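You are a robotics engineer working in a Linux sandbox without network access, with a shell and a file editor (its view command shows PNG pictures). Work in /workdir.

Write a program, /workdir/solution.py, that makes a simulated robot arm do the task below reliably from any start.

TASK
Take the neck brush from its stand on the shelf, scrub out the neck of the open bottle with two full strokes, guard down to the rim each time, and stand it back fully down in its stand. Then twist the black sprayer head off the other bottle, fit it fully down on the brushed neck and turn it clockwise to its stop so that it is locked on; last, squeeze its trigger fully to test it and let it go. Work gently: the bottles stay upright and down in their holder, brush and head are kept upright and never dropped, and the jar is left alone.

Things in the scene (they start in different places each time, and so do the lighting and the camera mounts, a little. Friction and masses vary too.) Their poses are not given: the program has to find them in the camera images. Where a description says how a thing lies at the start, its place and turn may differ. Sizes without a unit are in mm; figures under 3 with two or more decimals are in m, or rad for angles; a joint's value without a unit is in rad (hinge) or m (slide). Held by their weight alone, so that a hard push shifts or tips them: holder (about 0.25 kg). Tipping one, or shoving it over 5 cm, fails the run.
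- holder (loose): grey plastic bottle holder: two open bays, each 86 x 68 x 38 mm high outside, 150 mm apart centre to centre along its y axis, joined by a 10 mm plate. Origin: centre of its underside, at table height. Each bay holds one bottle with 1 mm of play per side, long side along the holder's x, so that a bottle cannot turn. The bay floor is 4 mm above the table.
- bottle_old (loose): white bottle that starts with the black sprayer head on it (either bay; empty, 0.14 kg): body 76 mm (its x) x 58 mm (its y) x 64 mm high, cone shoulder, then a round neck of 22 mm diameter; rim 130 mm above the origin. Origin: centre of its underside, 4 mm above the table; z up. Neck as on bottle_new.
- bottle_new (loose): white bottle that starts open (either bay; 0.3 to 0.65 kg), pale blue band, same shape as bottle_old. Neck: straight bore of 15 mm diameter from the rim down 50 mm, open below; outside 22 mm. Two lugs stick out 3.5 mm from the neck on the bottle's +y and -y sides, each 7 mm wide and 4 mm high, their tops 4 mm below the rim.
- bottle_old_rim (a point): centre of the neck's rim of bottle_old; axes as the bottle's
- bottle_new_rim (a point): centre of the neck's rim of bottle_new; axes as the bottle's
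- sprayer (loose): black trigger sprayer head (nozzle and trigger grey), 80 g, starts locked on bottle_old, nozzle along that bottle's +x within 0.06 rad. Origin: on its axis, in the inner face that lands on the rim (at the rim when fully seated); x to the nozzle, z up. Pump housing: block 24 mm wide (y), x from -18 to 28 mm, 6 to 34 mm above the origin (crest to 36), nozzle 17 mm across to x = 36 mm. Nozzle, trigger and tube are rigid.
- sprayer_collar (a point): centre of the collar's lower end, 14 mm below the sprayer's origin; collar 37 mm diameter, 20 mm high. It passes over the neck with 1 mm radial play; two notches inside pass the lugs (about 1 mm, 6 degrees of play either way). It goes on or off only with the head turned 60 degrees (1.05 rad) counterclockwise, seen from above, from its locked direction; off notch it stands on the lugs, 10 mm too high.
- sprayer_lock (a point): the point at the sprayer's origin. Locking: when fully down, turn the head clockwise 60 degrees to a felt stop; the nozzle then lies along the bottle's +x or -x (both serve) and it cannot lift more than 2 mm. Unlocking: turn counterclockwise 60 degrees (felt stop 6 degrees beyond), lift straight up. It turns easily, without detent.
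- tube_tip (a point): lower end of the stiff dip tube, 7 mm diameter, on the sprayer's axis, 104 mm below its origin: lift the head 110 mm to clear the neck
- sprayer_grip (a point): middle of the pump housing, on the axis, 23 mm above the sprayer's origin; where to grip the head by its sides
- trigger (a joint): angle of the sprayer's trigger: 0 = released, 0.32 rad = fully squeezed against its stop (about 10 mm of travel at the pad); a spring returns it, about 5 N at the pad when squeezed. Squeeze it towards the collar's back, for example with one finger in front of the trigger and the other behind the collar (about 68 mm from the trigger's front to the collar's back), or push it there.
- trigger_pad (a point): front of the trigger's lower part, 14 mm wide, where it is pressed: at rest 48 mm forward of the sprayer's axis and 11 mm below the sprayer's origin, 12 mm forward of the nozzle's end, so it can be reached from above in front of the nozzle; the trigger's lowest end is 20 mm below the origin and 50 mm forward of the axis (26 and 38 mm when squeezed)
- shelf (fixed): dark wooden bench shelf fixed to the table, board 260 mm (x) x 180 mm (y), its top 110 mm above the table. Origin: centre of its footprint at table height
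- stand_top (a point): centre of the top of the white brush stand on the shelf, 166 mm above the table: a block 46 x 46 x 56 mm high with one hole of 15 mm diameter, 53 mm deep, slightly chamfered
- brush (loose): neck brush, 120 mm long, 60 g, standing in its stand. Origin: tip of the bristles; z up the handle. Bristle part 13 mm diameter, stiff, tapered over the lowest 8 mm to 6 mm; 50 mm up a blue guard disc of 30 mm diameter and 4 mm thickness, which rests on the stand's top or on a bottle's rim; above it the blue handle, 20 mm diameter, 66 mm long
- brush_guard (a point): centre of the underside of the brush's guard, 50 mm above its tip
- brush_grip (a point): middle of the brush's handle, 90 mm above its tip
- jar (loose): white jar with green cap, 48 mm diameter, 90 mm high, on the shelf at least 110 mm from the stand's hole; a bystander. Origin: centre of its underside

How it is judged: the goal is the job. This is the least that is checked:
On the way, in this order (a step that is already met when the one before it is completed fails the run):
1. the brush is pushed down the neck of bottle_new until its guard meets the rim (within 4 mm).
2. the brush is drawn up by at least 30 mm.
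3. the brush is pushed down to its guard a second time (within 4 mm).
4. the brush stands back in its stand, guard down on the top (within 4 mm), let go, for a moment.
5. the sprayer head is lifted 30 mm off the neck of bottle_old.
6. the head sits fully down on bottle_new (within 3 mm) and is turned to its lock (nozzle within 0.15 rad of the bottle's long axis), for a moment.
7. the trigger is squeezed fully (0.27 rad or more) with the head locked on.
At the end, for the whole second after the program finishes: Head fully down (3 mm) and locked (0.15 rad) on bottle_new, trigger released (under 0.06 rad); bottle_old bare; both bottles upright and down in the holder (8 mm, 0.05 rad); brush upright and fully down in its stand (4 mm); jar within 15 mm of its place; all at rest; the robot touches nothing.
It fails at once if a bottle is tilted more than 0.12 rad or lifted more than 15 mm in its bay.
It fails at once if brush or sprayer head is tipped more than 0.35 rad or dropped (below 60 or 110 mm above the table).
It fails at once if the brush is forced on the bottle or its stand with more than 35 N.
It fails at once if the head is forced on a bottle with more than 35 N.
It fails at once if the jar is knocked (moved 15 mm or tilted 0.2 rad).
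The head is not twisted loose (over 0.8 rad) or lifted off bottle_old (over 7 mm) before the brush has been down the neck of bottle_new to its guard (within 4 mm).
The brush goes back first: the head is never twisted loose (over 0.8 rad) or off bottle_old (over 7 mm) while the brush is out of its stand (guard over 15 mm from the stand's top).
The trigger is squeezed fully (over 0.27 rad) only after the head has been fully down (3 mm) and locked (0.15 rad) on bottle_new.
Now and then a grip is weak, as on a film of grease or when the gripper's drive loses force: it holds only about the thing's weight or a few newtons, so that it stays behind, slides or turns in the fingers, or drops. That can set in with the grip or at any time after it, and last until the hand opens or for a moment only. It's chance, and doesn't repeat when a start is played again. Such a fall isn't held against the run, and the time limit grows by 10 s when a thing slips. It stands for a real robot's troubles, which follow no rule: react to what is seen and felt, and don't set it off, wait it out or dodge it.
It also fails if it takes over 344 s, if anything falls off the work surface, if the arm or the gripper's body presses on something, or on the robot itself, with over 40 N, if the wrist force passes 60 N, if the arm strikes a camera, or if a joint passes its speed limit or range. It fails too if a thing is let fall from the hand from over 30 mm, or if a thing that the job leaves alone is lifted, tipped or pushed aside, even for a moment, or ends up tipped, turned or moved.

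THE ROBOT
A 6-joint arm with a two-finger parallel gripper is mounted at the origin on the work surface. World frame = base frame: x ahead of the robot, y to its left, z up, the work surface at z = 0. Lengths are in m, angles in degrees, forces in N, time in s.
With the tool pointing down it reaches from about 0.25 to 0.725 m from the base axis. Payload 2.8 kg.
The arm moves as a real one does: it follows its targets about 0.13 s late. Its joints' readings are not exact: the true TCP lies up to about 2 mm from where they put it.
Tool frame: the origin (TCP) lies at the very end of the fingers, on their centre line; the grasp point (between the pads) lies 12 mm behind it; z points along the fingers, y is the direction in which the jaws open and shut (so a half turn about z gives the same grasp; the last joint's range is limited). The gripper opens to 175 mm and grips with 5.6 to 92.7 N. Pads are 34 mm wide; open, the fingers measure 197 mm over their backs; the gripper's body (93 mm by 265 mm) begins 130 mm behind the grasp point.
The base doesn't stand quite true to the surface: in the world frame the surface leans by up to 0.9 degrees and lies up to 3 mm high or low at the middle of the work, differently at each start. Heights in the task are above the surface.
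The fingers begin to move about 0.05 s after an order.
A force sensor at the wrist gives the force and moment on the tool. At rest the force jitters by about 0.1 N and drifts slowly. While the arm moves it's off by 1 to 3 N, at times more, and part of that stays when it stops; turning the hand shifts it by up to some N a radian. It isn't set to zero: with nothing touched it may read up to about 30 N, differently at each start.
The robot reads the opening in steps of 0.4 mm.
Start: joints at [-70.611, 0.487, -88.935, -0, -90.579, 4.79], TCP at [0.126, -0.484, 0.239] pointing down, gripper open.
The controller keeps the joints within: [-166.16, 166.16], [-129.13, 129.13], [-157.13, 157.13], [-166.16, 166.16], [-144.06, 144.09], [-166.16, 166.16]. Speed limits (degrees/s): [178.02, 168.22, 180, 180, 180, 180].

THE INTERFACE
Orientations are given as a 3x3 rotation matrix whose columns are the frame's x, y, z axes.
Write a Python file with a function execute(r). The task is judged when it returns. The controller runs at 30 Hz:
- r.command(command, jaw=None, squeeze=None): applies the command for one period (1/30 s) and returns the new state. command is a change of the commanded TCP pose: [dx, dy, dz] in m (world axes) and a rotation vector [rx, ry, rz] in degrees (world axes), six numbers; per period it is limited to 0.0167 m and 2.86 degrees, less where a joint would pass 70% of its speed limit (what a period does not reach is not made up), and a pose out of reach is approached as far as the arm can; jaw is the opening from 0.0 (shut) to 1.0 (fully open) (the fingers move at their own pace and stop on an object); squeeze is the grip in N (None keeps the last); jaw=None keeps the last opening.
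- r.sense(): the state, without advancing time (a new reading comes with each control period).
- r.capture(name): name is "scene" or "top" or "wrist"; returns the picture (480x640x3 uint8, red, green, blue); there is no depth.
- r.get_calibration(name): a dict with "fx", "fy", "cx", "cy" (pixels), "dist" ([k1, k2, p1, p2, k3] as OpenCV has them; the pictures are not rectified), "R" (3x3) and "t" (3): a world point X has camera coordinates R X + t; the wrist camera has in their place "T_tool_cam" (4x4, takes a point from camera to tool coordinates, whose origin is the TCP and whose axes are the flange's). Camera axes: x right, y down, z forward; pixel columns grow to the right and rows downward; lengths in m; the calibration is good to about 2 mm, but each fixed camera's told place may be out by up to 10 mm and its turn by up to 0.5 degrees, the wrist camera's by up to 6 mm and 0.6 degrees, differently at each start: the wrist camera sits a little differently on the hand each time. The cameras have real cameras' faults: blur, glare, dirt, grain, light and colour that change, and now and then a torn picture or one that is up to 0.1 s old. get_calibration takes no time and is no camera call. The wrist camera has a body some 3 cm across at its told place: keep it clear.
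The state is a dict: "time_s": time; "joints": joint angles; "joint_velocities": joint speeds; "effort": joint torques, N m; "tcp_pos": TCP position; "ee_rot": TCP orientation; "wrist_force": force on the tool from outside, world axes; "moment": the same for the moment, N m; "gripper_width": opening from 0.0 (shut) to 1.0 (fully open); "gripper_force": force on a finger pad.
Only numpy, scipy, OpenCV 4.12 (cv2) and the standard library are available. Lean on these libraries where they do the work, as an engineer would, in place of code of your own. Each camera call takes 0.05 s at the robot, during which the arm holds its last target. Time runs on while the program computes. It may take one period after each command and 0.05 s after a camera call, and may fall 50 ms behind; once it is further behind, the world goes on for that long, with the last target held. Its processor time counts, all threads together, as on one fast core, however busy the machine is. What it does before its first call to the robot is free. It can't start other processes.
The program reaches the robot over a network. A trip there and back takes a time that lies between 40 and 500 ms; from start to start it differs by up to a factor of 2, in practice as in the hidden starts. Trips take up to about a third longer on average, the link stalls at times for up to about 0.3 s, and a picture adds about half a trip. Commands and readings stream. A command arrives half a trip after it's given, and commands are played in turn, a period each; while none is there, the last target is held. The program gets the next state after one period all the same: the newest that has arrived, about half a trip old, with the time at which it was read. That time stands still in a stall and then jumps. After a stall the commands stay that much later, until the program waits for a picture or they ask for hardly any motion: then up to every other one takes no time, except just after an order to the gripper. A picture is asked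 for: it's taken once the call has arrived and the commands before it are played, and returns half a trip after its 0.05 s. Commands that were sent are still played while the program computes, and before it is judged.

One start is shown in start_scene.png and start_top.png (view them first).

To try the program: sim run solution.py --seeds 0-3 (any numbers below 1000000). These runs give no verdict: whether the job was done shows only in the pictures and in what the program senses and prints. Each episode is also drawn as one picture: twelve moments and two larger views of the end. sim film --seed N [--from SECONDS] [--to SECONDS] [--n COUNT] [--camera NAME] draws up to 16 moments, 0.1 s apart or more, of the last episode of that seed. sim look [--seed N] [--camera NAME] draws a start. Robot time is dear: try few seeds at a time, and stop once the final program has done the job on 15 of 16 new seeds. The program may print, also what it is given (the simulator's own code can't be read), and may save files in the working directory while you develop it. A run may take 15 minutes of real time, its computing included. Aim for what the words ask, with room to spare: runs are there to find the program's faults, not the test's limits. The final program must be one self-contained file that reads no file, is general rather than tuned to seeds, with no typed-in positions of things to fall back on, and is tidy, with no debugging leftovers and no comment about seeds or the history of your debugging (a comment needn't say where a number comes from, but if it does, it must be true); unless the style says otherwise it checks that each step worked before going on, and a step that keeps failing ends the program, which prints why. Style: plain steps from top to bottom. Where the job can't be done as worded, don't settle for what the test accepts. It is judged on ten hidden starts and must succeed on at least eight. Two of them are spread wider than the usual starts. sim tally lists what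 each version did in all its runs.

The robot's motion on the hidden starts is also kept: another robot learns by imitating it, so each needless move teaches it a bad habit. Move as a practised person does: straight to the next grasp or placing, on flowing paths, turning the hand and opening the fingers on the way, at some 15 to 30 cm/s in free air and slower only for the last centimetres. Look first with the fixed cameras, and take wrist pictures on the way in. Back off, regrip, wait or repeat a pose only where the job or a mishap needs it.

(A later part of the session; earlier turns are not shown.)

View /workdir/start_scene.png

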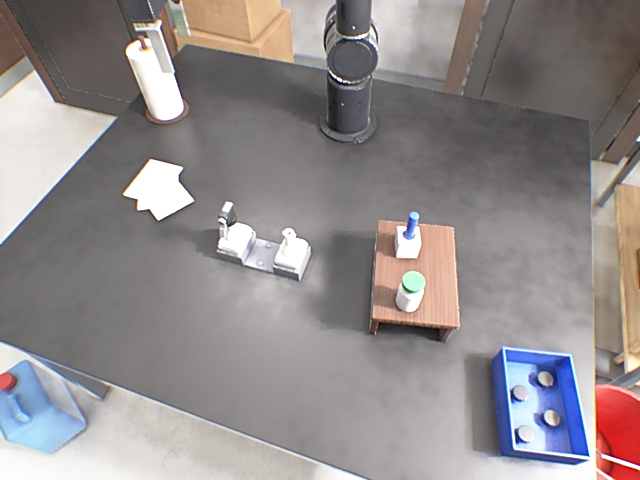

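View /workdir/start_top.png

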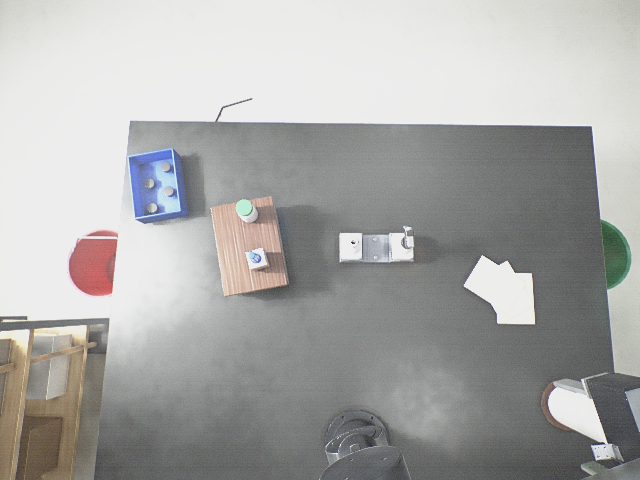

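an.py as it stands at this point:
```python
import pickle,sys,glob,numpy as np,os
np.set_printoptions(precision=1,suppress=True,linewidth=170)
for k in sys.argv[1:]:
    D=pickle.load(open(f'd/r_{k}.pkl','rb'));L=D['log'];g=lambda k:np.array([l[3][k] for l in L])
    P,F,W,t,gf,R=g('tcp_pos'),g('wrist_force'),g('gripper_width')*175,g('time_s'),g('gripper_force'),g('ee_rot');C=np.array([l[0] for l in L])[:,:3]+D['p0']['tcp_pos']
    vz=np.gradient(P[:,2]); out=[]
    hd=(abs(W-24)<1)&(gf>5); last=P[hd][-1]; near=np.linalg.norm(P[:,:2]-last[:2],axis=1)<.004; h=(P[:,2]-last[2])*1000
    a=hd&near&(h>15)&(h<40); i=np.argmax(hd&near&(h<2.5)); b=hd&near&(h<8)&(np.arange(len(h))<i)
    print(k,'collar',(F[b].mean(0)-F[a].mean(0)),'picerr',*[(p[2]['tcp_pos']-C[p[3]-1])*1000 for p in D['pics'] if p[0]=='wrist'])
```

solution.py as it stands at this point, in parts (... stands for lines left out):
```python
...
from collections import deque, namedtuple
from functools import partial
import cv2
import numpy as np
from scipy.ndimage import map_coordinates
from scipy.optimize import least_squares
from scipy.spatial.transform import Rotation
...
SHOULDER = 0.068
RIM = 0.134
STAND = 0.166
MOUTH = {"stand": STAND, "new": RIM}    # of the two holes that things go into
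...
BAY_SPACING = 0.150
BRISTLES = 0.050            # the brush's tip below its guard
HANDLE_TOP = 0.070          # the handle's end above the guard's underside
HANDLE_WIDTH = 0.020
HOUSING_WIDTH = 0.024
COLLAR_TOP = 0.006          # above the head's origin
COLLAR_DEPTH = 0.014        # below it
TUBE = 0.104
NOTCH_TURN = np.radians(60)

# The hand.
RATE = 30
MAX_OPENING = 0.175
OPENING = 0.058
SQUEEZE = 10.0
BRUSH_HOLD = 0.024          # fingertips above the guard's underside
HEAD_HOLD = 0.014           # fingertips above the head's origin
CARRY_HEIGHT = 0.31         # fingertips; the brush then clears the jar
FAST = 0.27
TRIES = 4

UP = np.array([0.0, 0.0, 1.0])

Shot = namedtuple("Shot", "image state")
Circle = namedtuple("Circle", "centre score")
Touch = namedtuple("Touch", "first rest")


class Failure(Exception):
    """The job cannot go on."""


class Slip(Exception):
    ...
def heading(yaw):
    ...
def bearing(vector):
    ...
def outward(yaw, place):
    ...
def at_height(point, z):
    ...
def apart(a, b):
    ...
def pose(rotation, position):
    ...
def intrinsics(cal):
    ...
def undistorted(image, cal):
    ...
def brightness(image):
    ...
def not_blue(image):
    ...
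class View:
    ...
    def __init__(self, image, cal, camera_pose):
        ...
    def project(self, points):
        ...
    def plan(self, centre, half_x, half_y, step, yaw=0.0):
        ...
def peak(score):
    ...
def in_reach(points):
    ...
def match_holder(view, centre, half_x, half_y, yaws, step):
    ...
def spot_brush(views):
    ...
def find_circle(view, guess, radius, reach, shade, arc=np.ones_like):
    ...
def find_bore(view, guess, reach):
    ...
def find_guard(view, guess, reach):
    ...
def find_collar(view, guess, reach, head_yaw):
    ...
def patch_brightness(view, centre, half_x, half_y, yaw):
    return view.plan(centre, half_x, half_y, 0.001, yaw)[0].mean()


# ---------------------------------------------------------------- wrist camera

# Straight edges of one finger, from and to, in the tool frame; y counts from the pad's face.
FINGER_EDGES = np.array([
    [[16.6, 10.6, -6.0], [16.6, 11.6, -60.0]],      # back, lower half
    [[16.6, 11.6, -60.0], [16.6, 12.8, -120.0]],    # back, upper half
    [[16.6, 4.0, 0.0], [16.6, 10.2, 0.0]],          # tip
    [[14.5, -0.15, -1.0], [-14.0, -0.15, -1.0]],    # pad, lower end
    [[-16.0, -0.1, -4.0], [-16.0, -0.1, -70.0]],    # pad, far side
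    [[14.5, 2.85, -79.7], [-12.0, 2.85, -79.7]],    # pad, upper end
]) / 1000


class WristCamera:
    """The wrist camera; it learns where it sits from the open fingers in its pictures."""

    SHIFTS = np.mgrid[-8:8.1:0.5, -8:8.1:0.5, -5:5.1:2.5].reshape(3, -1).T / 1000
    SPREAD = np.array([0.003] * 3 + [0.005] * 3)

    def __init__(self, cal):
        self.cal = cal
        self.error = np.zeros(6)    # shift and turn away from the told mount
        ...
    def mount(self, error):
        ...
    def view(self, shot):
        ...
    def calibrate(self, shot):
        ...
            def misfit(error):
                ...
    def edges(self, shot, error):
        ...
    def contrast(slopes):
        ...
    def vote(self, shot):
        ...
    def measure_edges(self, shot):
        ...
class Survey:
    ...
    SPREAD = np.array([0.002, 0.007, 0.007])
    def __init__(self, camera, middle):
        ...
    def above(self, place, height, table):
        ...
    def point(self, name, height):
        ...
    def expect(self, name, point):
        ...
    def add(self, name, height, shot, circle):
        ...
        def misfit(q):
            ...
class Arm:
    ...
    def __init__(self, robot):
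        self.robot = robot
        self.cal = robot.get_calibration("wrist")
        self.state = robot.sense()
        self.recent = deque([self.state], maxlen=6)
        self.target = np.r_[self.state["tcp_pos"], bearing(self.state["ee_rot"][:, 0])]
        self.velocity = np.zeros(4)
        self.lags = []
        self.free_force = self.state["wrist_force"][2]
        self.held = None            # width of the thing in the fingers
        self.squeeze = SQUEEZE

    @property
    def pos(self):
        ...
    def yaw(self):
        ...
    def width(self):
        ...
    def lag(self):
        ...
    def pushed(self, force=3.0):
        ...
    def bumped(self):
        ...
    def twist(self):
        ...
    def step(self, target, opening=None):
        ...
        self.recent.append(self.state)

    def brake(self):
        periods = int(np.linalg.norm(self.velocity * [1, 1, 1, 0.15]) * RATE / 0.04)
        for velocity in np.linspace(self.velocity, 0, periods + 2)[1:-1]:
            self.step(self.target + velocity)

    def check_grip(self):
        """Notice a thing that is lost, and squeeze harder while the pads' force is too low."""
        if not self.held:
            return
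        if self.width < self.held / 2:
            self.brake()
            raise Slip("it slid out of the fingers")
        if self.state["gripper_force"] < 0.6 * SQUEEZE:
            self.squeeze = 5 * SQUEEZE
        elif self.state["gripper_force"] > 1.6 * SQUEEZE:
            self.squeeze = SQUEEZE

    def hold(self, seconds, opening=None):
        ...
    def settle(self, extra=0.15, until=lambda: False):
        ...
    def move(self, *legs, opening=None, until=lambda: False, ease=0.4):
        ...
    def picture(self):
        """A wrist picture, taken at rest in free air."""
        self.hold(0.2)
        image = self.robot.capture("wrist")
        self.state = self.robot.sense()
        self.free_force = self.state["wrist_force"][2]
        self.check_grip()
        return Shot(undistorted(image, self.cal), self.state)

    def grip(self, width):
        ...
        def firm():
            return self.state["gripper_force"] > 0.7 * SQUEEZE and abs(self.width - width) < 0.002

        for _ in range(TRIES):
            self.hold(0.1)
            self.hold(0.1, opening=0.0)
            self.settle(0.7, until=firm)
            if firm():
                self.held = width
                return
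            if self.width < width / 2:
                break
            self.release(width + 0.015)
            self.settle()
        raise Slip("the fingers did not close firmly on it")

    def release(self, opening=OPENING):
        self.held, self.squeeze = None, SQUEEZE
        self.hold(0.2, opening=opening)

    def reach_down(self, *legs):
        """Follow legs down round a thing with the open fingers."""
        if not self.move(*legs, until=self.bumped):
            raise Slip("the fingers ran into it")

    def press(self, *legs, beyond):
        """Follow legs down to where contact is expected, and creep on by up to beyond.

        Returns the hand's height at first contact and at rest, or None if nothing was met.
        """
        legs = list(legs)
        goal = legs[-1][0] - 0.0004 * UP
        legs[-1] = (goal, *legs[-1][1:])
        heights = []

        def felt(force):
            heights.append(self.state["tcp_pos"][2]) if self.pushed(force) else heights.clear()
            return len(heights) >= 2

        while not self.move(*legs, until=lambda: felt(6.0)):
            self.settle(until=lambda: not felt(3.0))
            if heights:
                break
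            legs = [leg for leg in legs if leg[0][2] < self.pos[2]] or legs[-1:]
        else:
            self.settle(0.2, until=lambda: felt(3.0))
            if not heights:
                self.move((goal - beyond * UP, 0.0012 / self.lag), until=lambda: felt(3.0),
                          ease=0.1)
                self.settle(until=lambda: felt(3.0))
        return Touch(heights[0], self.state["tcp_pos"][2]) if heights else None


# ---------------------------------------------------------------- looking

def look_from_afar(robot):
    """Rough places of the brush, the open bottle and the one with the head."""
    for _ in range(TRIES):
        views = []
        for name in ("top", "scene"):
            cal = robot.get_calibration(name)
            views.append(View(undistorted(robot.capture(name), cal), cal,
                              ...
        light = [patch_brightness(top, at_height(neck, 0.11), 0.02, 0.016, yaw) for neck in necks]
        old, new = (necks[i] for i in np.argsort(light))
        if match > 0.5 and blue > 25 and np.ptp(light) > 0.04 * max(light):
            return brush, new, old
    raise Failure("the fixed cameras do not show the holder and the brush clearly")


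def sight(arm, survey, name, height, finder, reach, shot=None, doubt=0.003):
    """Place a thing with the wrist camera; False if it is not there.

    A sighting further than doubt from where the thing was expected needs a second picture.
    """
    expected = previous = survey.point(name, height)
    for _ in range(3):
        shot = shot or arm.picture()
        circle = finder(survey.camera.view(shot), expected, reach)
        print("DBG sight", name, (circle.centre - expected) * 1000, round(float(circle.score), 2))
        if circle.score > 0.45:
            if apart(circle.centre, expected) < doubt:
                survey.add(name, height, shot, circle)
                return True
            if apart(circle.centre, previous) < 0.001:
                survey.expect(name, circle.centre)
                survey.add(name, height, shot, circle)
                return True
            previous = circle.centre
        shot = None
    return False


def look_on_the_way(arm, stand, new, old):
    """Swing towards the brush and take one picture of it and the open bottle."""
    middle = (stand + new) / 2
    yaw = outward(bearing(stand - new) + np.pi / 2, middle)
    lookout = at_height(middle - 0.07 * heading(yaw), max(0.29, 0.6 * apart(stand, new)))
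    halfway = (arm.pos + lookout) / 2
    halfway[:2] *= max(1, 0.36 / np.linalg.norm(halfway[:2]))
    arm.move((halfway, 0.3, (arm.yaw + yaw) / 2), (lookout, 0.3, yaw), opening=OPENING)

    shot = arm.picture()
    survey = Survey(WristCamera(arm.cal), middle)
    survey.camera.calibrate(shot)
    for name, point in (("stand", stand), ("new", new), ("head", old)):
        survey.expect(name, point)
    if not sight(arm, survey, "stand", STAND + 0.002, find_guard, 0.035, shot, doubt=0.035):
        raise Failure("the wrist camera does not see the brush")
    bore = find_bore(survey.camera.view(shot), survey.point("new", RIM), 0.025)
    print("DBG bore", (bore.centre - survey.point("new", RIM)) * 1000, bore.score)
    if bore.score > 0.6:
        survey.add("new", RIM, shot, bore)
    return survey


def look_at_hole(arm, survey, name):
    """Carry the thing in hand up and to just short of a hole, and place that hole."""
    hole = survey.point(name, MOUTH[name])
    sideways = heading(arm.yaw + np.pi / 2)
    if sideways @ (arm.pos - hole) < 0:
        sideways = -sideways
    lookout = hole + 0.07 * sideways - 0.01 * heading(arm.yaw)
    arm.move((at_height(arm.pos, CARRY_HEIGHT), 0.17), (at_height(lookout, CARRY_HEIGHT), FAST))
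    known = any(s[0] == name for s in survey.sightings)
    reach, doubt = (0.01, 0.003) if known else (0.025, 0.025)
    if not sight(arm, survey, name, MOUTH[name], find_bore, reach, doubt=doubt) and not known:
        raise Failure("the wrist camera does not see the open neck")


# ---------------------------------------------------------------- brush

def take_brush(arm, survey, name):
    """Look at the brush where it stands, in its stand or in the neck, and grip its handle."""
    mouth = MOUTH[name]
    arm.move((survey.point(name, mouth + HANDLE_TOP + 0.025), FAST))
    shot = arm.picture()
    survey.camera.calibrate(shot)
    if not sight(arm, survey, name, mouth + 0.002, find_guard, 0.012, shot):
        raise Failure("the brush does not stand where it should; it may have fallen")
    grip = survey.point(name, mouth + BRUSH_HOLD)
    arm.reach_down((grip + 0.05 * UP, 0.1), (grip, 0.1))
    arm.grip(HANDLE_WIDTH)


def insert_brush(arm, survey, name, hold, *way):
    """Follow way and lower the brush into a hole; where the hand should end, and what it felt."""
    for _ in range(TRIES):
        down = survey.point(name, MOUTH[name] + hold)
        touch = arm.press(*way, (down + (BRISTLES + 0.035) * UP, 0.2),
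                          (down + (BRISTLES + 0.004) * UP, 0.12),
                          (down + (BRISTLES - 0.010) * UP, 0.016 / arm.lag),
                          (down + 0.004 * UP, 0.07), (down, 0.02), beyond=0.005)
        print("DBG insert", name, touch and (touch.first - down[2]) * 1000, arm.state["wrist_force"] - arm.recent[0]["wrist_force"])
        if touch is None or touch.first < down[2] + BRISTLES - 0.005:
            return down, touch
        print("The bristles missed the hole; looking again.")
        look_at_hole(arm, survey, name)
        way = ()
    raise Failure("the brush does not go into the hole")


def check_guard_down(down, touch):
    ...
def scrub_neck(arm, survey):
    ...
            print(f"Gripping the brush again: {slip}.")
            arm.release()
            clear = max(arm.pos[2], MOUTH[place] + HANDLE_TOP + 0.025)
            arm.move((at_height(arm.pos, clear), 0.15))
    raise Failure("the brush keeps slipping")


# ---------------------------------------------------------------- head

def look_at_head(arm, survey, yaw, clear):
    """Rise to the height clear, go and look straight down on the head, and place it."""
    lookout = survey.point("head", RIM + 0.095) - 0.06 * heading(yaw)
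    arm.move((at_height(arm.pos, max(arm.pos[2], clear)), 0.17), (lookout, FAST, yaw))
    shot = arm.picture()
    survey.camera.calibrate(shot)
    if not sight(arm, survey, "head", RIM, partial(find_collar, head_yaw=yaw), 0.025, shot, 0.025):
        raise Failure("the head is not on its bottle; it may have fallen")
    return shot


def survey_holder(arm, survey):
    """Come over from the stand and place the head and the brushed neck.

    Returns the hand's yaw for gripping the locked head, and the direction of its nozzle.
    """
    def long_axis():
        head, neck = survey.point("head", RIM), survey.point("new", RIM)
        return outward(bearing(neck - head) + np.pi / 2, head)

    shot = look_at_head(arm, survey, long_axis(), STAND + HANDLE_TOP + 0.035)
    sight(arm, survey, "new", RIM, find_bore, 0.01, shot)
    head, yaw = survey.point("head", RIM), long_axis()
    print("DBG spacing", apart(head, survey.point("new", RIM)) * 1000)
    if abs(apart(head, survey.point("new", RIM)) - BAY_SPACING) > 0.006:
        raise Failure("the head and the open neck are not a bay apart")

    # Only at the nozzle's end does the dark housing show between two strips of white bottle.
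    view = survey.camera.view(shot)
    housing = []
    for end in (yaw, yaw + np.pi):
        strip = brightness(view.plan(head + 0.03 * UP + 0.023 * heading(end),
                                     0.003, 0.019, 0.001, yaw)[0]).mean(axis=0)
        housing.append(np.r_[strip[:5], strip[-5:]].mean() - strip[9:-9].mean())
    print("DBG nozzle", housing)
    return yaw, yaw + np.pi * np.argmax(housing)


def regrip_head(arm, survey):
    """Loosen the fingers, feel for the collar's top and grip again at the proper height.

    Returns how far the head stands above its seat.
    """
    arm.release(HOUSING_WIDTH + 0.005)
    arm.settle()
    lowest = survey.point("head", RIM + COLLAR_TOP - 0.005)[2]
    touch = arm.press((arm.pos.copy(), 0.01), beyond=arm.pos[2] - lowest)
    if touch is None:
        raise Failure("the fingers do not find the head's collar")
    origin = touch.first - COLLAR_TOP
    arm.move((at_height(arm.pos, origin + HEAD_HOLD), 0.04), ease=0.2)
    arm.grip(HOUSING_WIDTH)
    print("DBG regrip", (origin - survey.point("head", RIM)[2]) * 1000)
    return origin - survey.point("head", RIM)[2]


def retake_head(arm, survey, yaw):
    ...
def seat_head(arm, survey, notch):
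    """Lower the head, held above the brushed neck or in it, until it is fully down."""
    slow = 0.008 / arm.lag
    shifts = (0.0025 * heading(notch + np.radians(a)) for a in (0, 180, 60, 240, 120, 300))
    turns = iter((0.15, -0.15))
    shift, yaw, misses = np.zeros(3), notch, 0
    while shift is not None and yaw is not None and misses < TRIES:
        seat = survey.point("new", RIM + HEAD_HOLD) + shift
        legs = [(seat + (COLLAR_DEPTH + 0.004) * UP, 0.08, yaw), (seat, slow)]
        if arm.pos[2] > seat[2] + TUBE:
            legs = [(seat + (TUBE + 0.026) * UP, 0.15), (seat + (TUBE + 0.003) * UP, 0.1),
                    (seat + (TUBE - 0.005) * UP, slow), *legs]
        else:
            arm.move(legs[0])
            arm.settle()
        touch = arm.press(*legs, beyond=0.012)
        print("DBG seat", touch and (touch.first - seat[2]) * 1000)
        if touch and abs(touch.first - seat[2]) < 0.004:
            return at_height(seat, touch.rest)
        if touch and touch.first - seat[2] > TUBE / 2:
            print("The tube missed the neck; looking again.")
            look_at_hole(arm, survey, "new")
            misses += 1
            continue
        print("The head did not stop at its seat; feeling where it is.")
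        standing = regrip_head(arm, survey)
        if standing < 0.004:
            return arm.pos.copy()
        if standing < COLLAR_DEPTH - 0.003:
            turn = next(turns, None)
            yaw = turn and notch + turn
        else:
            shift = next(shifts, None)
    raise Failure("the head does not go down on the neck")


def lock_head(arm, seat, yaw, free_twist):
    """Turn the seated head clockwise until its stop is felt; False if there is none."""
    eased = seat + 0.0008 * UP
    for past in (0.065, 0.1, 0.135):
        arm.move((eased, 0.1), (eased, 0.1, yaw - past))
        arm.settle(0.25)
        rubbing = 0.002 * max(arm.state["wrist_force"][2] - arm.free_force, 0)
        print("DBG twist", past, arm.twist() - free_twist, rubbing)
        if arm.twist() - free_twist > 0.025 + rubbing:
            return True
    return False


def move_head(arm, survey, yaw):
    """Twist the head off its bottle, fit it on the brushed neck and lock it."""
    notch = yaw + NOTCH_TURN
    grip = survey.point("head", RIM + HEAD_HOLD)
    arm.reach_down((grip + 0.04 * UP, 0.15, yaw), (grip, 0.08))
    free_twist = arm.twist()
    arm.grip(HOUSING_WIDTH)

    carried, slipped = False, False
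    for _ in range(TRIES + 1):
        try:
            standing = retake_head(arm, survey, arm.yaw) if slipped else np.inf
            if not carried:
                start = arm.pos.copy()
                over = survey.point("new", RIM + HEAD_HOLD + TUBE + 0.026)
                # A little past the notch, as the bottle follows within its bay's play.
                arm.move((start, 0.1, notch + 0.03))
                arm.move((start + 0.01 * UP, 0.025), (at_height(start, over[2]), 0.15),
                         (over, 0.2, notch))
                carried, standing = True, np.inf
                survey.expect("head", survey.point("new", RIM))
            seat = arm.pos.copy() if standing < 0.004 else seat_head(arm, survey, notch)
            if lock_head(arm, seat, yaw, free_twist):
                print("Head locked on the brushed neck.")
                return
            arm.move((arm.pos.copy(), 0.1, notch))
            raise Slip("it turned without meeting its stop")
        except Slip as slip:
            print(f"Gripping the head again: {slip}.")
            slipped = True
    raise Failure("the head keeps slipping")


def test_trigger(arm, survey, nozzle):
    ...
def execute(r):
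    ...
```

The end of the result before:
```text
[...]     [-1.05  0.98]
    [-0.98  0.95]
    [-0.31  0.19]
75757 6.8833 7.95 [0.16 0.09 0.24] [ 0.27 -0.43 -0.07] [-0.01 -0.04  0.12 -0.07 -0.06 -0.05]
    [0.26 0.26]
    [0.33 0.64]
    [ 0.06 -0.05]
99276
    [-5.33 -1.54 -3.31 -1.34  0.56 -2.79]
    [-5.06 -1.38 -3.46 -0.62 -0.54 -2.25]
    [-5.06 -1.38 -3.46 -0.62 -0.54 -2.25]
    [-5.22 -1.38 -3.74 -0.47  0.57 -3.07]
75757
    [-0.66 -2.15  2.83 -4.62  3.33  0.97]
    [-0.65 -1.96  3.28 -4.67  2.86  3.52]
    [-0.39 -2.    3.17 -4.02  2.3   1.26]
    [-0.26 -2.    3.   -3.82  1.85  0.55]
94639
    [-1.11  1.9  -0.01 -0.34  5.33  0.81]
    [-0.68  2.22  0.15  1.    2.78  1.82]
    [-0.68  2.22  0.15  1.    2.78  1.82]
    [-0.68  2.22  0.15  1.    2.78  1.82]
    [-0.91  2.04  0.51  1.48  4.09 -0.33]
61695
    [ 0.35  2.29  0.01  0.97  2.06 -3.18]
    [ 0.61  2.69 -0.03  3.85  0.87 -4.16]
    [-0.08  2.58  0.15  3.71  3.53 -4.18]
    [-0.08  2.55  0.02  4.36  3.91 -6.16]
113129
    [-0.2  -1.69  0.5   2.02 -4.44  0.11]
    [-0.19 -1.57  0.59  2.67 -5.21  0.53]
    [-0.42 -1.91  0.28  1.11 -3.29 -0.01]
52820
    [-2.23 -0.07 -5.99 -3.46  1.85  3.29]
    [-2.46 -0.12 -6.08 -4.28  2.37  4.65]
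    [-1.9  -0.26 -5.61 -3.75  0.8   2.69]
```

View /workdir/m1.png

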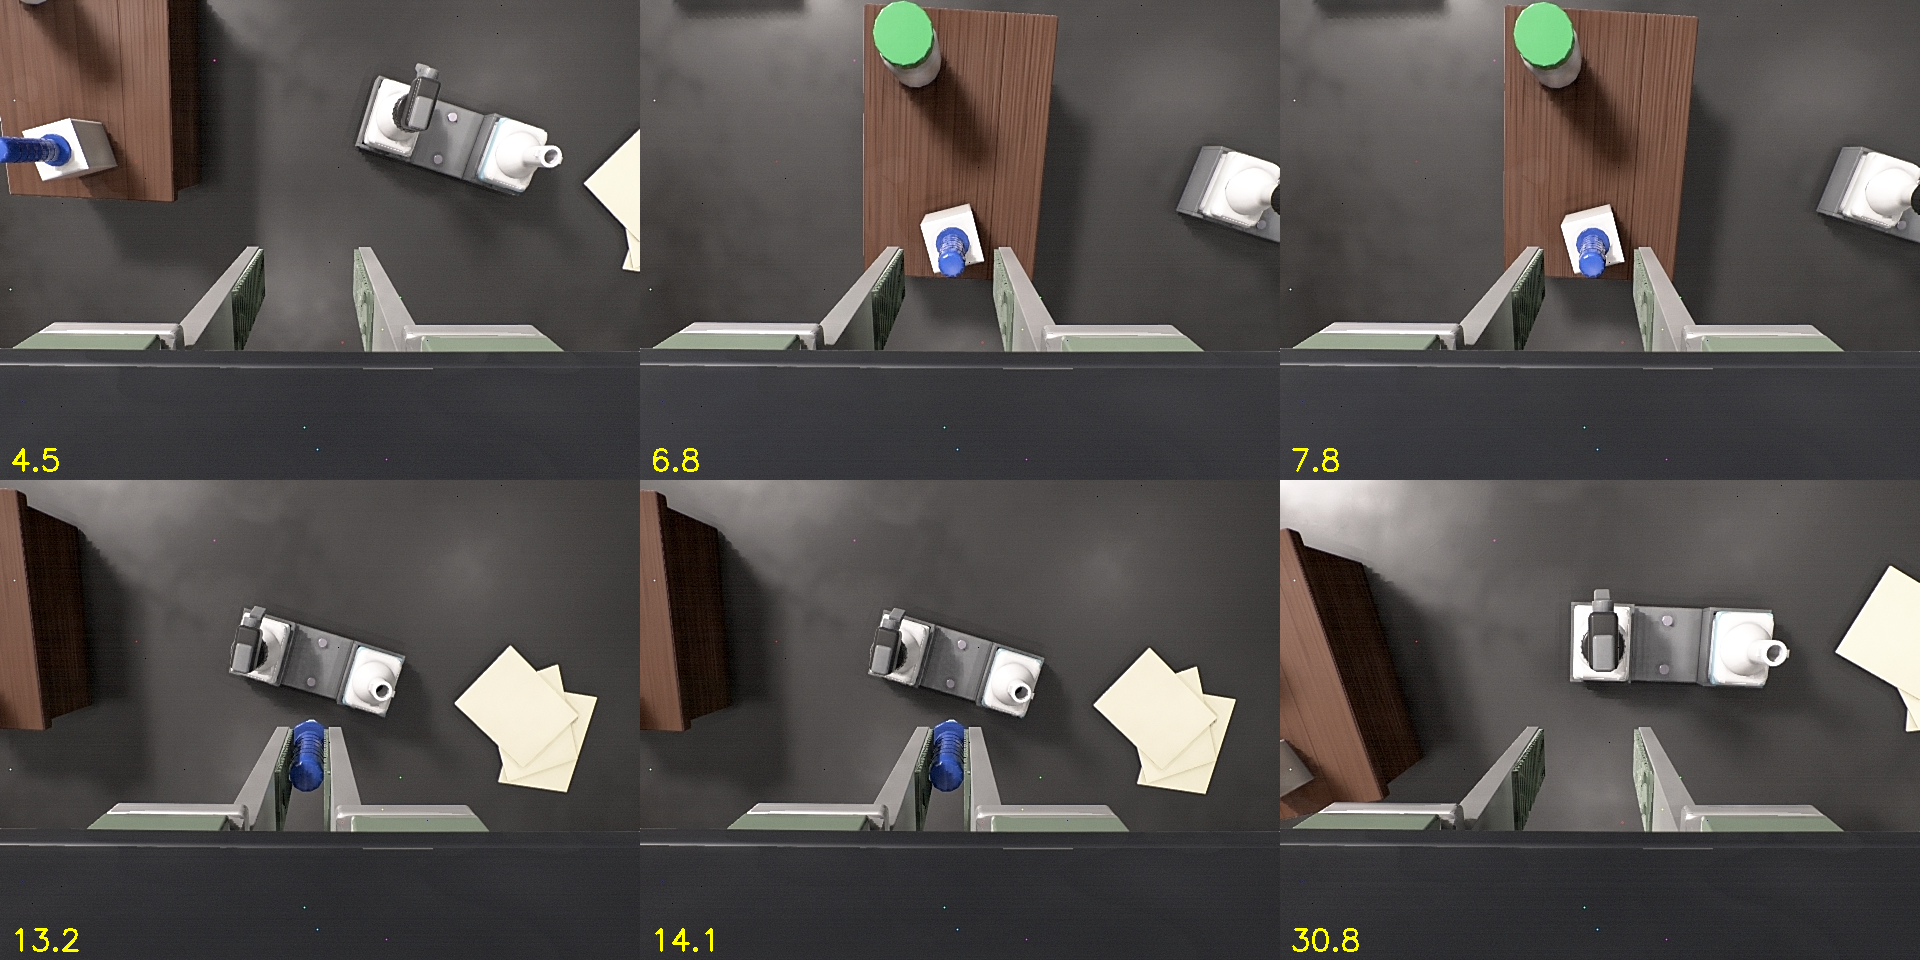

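```bash
cd /workdir; python3 - <<'E'
s=open('solution.py').read()
def rep(a,b):
    global s
    assert s.count(a)==1,a
    s=s.replace(a,b)
def between(a,b,new):
    global s
    i=s.index(a); j=s.index(b,i); s=s[:i]+new+s[j:]
rep('Touch = namedtuple("Touch", "first rest")\n','')
rep("BRUSH_HOLD = 0.024","BRUSH_HOLD = 0.020")
rep("-5:5.1:2.5]","-6:6.1:3]")
rep("self.lags = []","self.lags = [0.7]")
rep('''        self.squeeze = SQUEEZE

''','''        self.faltered = False       # whether the pads' force has sagged since the grip
        self.squeeze = SQUEEZE

''')
between('    def check_grip','    def hold(','''    def check_grip(self):
        if self.held:
            self.faltered |= self.state["gripper_force"] < 0.7 * SQUEEZE
            if self.width < self.held / 2:
                self.brake()
                raise Slip("it slid out of the fingers")

''')
rep("self.hold(0.2)\n        image","self.hold(0.3)\n        image")
rep("self.held = width\n","self.held, self.faltered = width, False\n")
between('    def release(','    def reach_down','''    def release(self, opening=OPENING):
        self.held = None
        self.hold(0.2, opening=opening)

    def regrip(self):
        """Open and close again on a thing that is standing in its place."""
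        width = self.held
        self.release(width + 0.015)
        self.settle()
        self.grip(width)

    def lift(self, *legs, ease=0.4):
        """Draw the held thing up and carry it; if the grip falters on the way up, start over."""
        start = self.pos.copy()
        for _ in range(TRIES):
            if self.faltered:
                print("The grip faltered; gripping again.")
                self.regrip()
            if self.move(*legs, ease=ease,
                         until=lambda: self.faltered and apart(self.pos, start) < 0.001):
                return
            self.settle()
            self.move((start, 0.04), until=self.bumped)
        raise Failure("the grip keeps faltering")

''')
between('    def press(','# ---------------------------------------------------------------- looking','''    def press(self, *legs, beyond):
        """Follow legs down to where contact is expected, and creep on by up to beyond.

        Returns the hand's height at first contact, or None if nothing firm was met.
        """
        goal = legs[-1][0] - 0.0004 * UP
        legs = [*legs[:-1], (goal, *legs[-1][1:])]
        heights, was_free = [], False

        def felt(force=3.0):
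            # The first readings may still be those of an earlier contact.
            nonlocal was_free
            if not self.pushed(force):
                was_free = True
                heights.clear()
            elif was_free:
                heights.append(self.state["tcp_pos"][2])
            return len(heights) >= 2

        while not self.move(*legs, until=lambda: felt(6.0)):
            self.settle(until=lambda: not felt())
            if heights:
                return heights[0]
            legs = [leg for leg in legs if leg[0][2] < self.pos[2]] or legs[-1:]
        self.settle(0.2, until=felt)
        if not heights:
            self.move((goal - beyond * UP, 0.0012 / self.lag), until=felt, ease=0.1)
            self.settle(until=felt)
        return heights[0] if heights else None


''')
rep("shot=None, doubt=0.003)","shot=None, doubt=0.006)")
rep("(lookout, 0.3, yaw), opening=OPENING)","(lookout, 0.3, yaw),\n             opening=OPENING, ease=0.6)")
between('def look_at_hole','# ---------------------------------------------------------------- brush','''def over_hole(arm, survey, name):
    """The way up and across to where the wrist camera looks straight down into a hole."""
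    lookout = survey.point(name, MOUTH[name]) - 0.07 * heading(arm.yaw)
    return (at_height(arm.pos, CARRY_HEIGHT), 0.17), (at_height(lookout, CARRY_HEIGHT), FAST)


def look_into_hole(arm, survey, name):
    known = any(s[0] == name for s in survey.sightings)
    reach, doubt = (0.012, 0.006) if known else (0.025, 0.025)
    if not sight(arm, survey, name, MOUTH[name], find_bore, reach, doubt=doubt) and not known:
        raise Failure("the wrist camera does not see the open neck")


''')
rep("HANDLE_TOP + 0.025), FAST))","HANDLE_TOP + 0.025), FAST), ease=0.6)")
between('def insert_brush','# ---------------------------------------------------------------- head','''def insert_brush(arm, survey, name, hold):
    """Lower the brush into a hole; where the hand should end, and the height of contact."""
    for _ in range(TRIES):
        down = survey.point(name, MOUTH[name] + hold)
        touch = arm.press((down + (BRISTLES + 0.035) * UP, 0.2),
                          (down + (BRISTLES + 0.004) * UP, 0.12),
                          (down + (BRISTLES - 0.010) * UP, 0.016 / arm.lag),
                          (down + 0.005 * UP, 0.07), (down, 0.02), beyond=0.006)
        print("DBG insert", name, touch and (touch - down[2]) * 1000, arm.state["wrist_force"] - arm.recent[0]["wrist_force"])
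        if touch is None or touch < down[2] + BRISTLES - 0.005:
            return down, touch
        print("The bristles missed the hole; looking again.")
        arm.move(*over_hole(arm, survey, name))
        look_into_hole(arm, survey, name)
    raise Failure("the brush does not go into the hole")


def check_guard_down(down, touch, tolerance):
    if touch is None:
        raise Slip("it gave way in the fingers")
    if abs(touch - down[2]) > tolerance:
        raise Slip(f"it has moved {abs(touch - down[2]) * 1000:.0f} mm in the fingers")


def scrub_neck(arm, survey):
    """Take the brush, make two full strokes in the open neck and stand it back."""
    place, strokes = "stand", 0
    for _ in range(TRIES + 1):
        try:
            take_brush(arm, survey, place)
            down, hold = arm.pos.copy(), BRUSH_HOLD
            if place == "stand":
                arm.lift(*over_hole(arm, survey, "new"), ease=0.6)
                look_into_hole(arm, survey, "new")
                place, hold = "new", down[2] - survey.point("stand", STAND)[2]
                down, touch = insert_brush(arm, survey, "new", hold)
                check_guard_down(down, touch, 0.007)
                down[2], strokes = min(touch - 0.0003, arm.pos[2] + 0.0015), 1
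            while strokes < 2:
                if arm.faltered:
                    arm.regrip()
                touch = arm.press((down + 0.046 * UP, 0.11), (down + 0.003 * UP, 0.11),
                                  (down, 0.02), beyond=0.005)
                print("DBG stroke", touch and (touch - down[2]) * 1000)
                check_guard_down(down, touch, 0.004)
                if arm.faltered:
                    raise Slip("the grip faltered during a stroke")
                strokes += 1

            stand = survey.point("stand", STAND)
            arm.lift((at_height(down, CARRY_HEIGHT), 0.17), (at_height(stand, CARRY_HEIGHT), FAST))
            insert_brush(arm, survey, "stand", hold)
            arm.release()
            print("Neck scrubbed twice; brush back in its stand.")
            return
        except Slip as slip:
            print(f"Gripping the brush again: {slip}.")
            arm.release()
            clear = max(arm.pos[2], MOUTH[place] + HANDLE_TOP + 0.025)
            arm.move((at_height(arm.pos, clear), 0.15))
    raise Failure("the brush keeps slipping")


''')
rep("(lookout, FAST, yaw))","(lookout, FAST, yaw),\n             ease=0.55)")
rep('''find_bore, 0.01, shot)''','''find_bore, 0.01, shot, doubt=0.004)''')
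rep('''    arm.settle()
    lowest =''','''    arm.move((arm.pos + 0.002 * UP, 0.02), ease=0.1)
    arm.settle()
    lowest =''')
rep("origin = touch.first - COLLAR_TOP","origin = touch - COLLAR_TOP")
between('        print("DBG seat"','        print("The head did not','''        print("DBG seat", touch and (touch - seat[2]) * 1000)
        if touch and abs(touch - seat[2]) < 0.004:
            # Pressed further than the arm springs, the head has slid up in the fingers.
            return at_height(seat, min(touch, arm.pos[2] + 0.002))
        if touch and touch - seat[2] > TUBE / 2:
            print("The tube missed the neck; looking again.")
            arm.move(*over_hole(arm, survey, "new"))
            look_into_hole(arm, survey, "new")
            misses += 1
            continue
''')
rep("eased = seat + 0.0008 * UP","eased = seat + 0.0006 * UP")
rep("(0.065, 0.1, 0.135)","(0.085, 0.115, 0.145)")
rep("0.025 + rubbing","0.035 + rubbing")
rep("arm.move((start + 0.01 * UP, 0.025)","arm.lift((start + 0.01 * UP, 0.025)")
open('solution.py','w').write(s)
E
cat solution.py rec.py > t.py; sim run t.py --seeds 10-17 | tee o.txt | grep -v -e drawn -e printed -e "^    [NHT][er]"; python3 an.py $(grep key o.txt | awk '{print $2}') | cut -d p -f1
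```

```text
seed 10: ran (48.67 s, 0.34 s of it while the program computed)
  peaks (forces smoothed over 0.04 s; joint_speed as a share of its limit): {'wrist_N': 14.81, 'joint_speed': 0.38}
    key 70832
    DBG sight stand [-1.33 -0.51  0.  ] 0.79
    DBG bore [ 7.65 -7.23  0.  ] 0.5883959
    DBG sight stand [-3.   -3.19  0.  ] 0.89
    DBG sight stand [-2.66 -2.96  0.  ] 0.89
    DBG sight new [ 7.71 -7.63  0.  ] 0.9
    DBG insert new -1.203070454994487 [-0.87  0.08  5.1 ]
    DBG insert stand 1.5324591772692964 [-0.1  -1.37  5.12]
    DBG sight head [ 7.71 -9.2   0.  ] 0.89
    DBG sight new [ 1.05 -1.44  0.  ] 0.93
    DBG spacing 151.1189088053837
    DBG nozzle [np.float32(158.46323), np.float32(-1.5353851)]
    DBG seat 1.1482769266115689
    DBG twist 0.065 -0.02776509857483067 0.0
    DBG twist 0.1 0.02716609820951177 0.0
    DBG trigger 55.63507488281696 13.516890889263777
    DBG 0.5 [ 3.57  3.27 -3.54 -6.08 -3.9   1.65] [-0.78 -0.13  2.2 ]
seed 11: ran (43.93 s, 0.3 s of it while the program computed)
  peaks (forces smoothed over 0.04 s; joint_speed as a share of its limit): {'wrist_N': 13.26, 'joint_speed': 0.38}
    key 114174
    DBG sight stand [7.91 4.43 0.  ] 0.88
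    DBG bore [17.92 -3.29  0.  ] 0.84957904
    DBG sight stand [-0.89  2.66  0.  ] 0.9
    DBG sight new [-0.1  -0.23  0.  ] 0.89
    DBG insert new 1.7595377464432183 [-2.    1.08 10.57]
    DBG insert stand 0.9579865236861163 [-1.23  0.82  6.3 ]
    DBG sight head [18.35 -4.86  0.  ] 0.88
    DBG sight new [ 1.33 -0.81  0.  ] 0.93
    DBG spacing 150.9219951254976
    DBG nozzle [np.float32(161.63477), np.float32(-8.832855)]
    DBG seat 0.7111405740296284
    DBG twist 0.065 0.015783537398612227 0.0
    DBG twist 0.1 0.08912948250325751 0.0
    DBG trigger 55.63507488281696 14.260410089045763
    DBG 0.4666666666666667 [ 3.34 -0.5  -3.45  7.1   2.89 -1.32] [-2.87  0.82 -2.15]
seed 12: ran (49.88 s, 0.31 s of it while the program computed)
  peaks (forces smoothed over 0.04 s; joint_speed as a share of its limit): {'wrist_N': 23.16, 'joint_speed': 0.38}
    key 90688
    DBG sight stand [-2.8  -0.88  0.  ] 0.88
    DBG bore [  1.37 -11.65   0.  ] 0.84257424
    DBG sight stand [-2.68 -1.03  0.  ] 0.91
    DBG sight new [-0.5   0.84  0.  ] 0.93
    DBG insert new 4.759093329594205 [-1.87  1.96 21.46]
    DBG insert stand -0.017291775309791202 [-0.91  0.15  3.56]
    DBG sight head [  5.59 -12.3    0.  ] 0.9
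    DBG sight new [ 0.9  -0.39  0.  ] 0.92
    DBG spacing 151.03072760374297
    DBG nozzle [np.float32(163.41875), np.float32(2.6042786)]
    DBG seat 0.19285449952730072
    DBG twist 0.065 0.13615526850801826 0.015243906458720691
    DBG trigger 55.98719560992339 13.366549171179312
    DBG 0.5666666666666667 [-3.12 -0.17  2.25 -5.82  3.39 -2.02] [ 1.76 -0.13  0.48]
seed 13: ran (51.4 s, 0.31 s of it while the program computed)
  peaks (forces smoothed over 0.04 s; joint_speed as a share of its limit): {'wrist_N': 17.0, 'joint_speed': 0.38}
    key 110755
    DBG sight stand [-10.24  -2.64   0.  ] 0.85
    DBG bore [-5.77 -9.08  0.  ] 0.74289644
    DBG sight stand [-2.02 -1.24  0.  ] 0.91
    DBG sight new [ 1.02 -1.41  0.  ] 0.92
    DBG insert new 2.1295111680094125 [-1.33  0.34 14.34]
    DBG insert stand 1.0722436062958751 [-0.2  -0.84  3.26]
    DBG sight head [ -4.5  -10.04   0.  ] 0.91
    DBG sight new [-0.23  0.11  0.  ] 0.86
    DBG spacing 150.26538641317666
    DBG nozzle [np.float32(170.0101), np.float32(-7.400154)]
    DBG seat 1.3846820933388626
    DBG twist 0.065 0.09863832469283096 0.013692656907657707
    DBG trigger 55.63507488281696 13.729962630153949
    DBG 0.7666666666666667 [-0.14 -2.56  1.49  3.18 -3.64 -3.45] [-0.14 -0.31  6.13]
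seed 14: ran (46.43 s, 0.33 s of it while the program computed)
  peaks (forces smoothed over 0.04 s; joint_speed as a share of its limit): {'wrist_N': 23.81, 'joint_speed': 0.38}
    key 80434
    DBG sight stand [10.74 -8.22  0.  ] 0.88
    DBG bore [  4.28 -13.68   0.  ] 0.6878377
    DBG sight stand [-2.74  1.31  0.  ] 0.91
    DBG sight stand [-3.39  1.19  0.  ] 0.91
    DBG sight new [0.23 0.4  0.  ] 0.86
    DBG insert new 4.908783498084269 [-1.81  0.86 21.01]
    DBG insert stand 0.7084156738395575 [-0.9  -0.18  3.  ]
    DBG sight head [  9.4  -12.26   0.  ] 0.9
    DBG sight new [0.15 0.07 0.  ] 0.65
    DBG spacing 149.94601480584055
    DBG nozzle [np.float32(135.29654), np.float32(-4.640167)]
    DBG seat 1.7544871060115874
    DBG twist 0.065 0.04016911984392049 0.0
    DBG trigger 55.63507488281696 13.775720174891717
    DBG 0.5 [ 1.69 -2.07 -0.2  -5.71 -0.15 -1.75] [ 0.07  0.1  -0.22]
seed 15: ran (55.7 s, 0.32 s of it while the program computed)
  peaks (forces smoothed over 0.04 s; joint_speed as a share of its limit): {'wrist_N': 20.68, 'joint_speed': 0.38}
    key 105850
    DBG sight stand [ 0.05 -4.08  0.  ] 0.87
    DBG bore [ 1.08 -8.11  0.  ] 0.76404345
    DBG sight stand [-1.18  0.17  0.  ] 0.9
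    DBG sight new [ 0.21 -1.7   0.  ] 0.9
    DBG insert new -0.27120664677829365 [-0.55 -0.21  2.07]
    DBG insert stand 1.175005586033867 [-0.92 -0.42  4.95]
    DBG sight head [  2.06 -11.16   0.  ] 0.89
    DBG sight new [-0.67 -3.28  0.  ] 0.92
    DBG sight new [-0.92 -3.19  0.  ] 0.92
    DBG spacing 148.34901903183035
    DBG nozzle [np.float32(160.85547), np.float32(1.4966431)]
    DBG seat 16.10169673084766
    The head did not stop at its seat; feeling where it is.
    Stopped: the fingers do not find the head's collar.
seed 16: ran (44.03 s, 0.28 s of it while the program computed)
  peaks (forces smoothed over 0.04 s; joint_speed as a share of its limit): {'wrist_N': 19.97, 'joint_speed': 0.38}
    key 117394
    DBG sight stand [ 9.67 -0.66  0.  ] 0.89
    DBG bore [7.48 4.46 0.  ] 0.86999214
    DBG sight stand [-1.8  -0.46  0.  ] 0.91
    DBG sight new [-0.4  -1.42  0.  ] 0.86
    DBG insert new 3.0299033354396485 [-3.09  1.9  18.1 ]
    DBG insert stand 0.6526000105408492 [-0.51 -0.    2.93]
    DBG sight head [9.8  4.21 0.  ] 0.86
    DBG sight new [0.69 0.04 0.  ] 0.92
    DBG spacing 150.25428874493758
    DBG nozzle [np.float32(136.04083), np.float32(-3.8884583)]
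    DBG seat -0.33892097564677814
    DBG twist 0.065 0.06753304063492291 0.01617262574828481
    DBG trigger 55.63507488281696 13.612697294784653
    DBG 0.4666666666666667 [ 1.67  1.72  1.61  2.61  5.02 -0.12] [ 1.64 -0.48  2.63]
seed 17: ran (49.32 s, 0.3 s of it while the program computed)
  peaks (forces smoothed over 0.04 s; joint_speed as a share of its limit): {'wrist_N': 14.89, 'joint_speed': 0.38}
    key 111346
    DBG sight stand [11.54  2.42  0.  ] 0.82
    DBG bore [ 14.94 -14.56   0.  ] 0.8995451
    DBG sight stand [-3.67 -2.94  0.  ] 0.86
    DBG sight stand [-3.47 -2.73  0.  ] 0.86
    DBG sight new [ 0.39 -0.64  0.  ] 0.92
    DBG insert new -1.9692128806669262 [-0.5  -0.2   3.03]
    DBG insert stand 1.6991265678391043 [-0.51 -1.02  4.93]
    DBG sight head [ 19.82 -16.96   0.  ] 0.86
    DBG sight head [ 18.99 -16.88   0.  ] 0.88
    DBG sight new [ 1.01 -1.15  0.  ] 0.92
    DBG spacing 151.2705411843864
    DBG nozzle [np.float32(140.34749), np.float32(-15.331039)]
    DBG seat 1.6564947771438299
    DBG twist 0.065 0.05809181251142892 0.023714755912376966
    DBG trigger 55.63507488281696 14.448958437424178
    DBG 0.5 [-4.11  0.99  2.81  1.92  0.75 -7.61] [-1.52 -0.26  3.57]
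8 run
70832 collar [-0.5  0.3  0.7] 
114174 collar [-0.1  0.3 -0.1] 
90688 collar [-0.   0.8  0.8] 
110755 collar [0.2 0.4 0.8] 
80434 collar [-0.2  1.   0.5] 
105850 collar [-1.2 -1.7 15.9] 
117394 collar [-0.4  1.9  0.7] 
111346 collar [-0.1  0.2  0.1] 
Traceback (most recent call last):
  File "<stdin>", line 13, in <module>
  File "<stdin>", line 4, in rep
AssertionError:         self.squeeze = SQUEEZE
```

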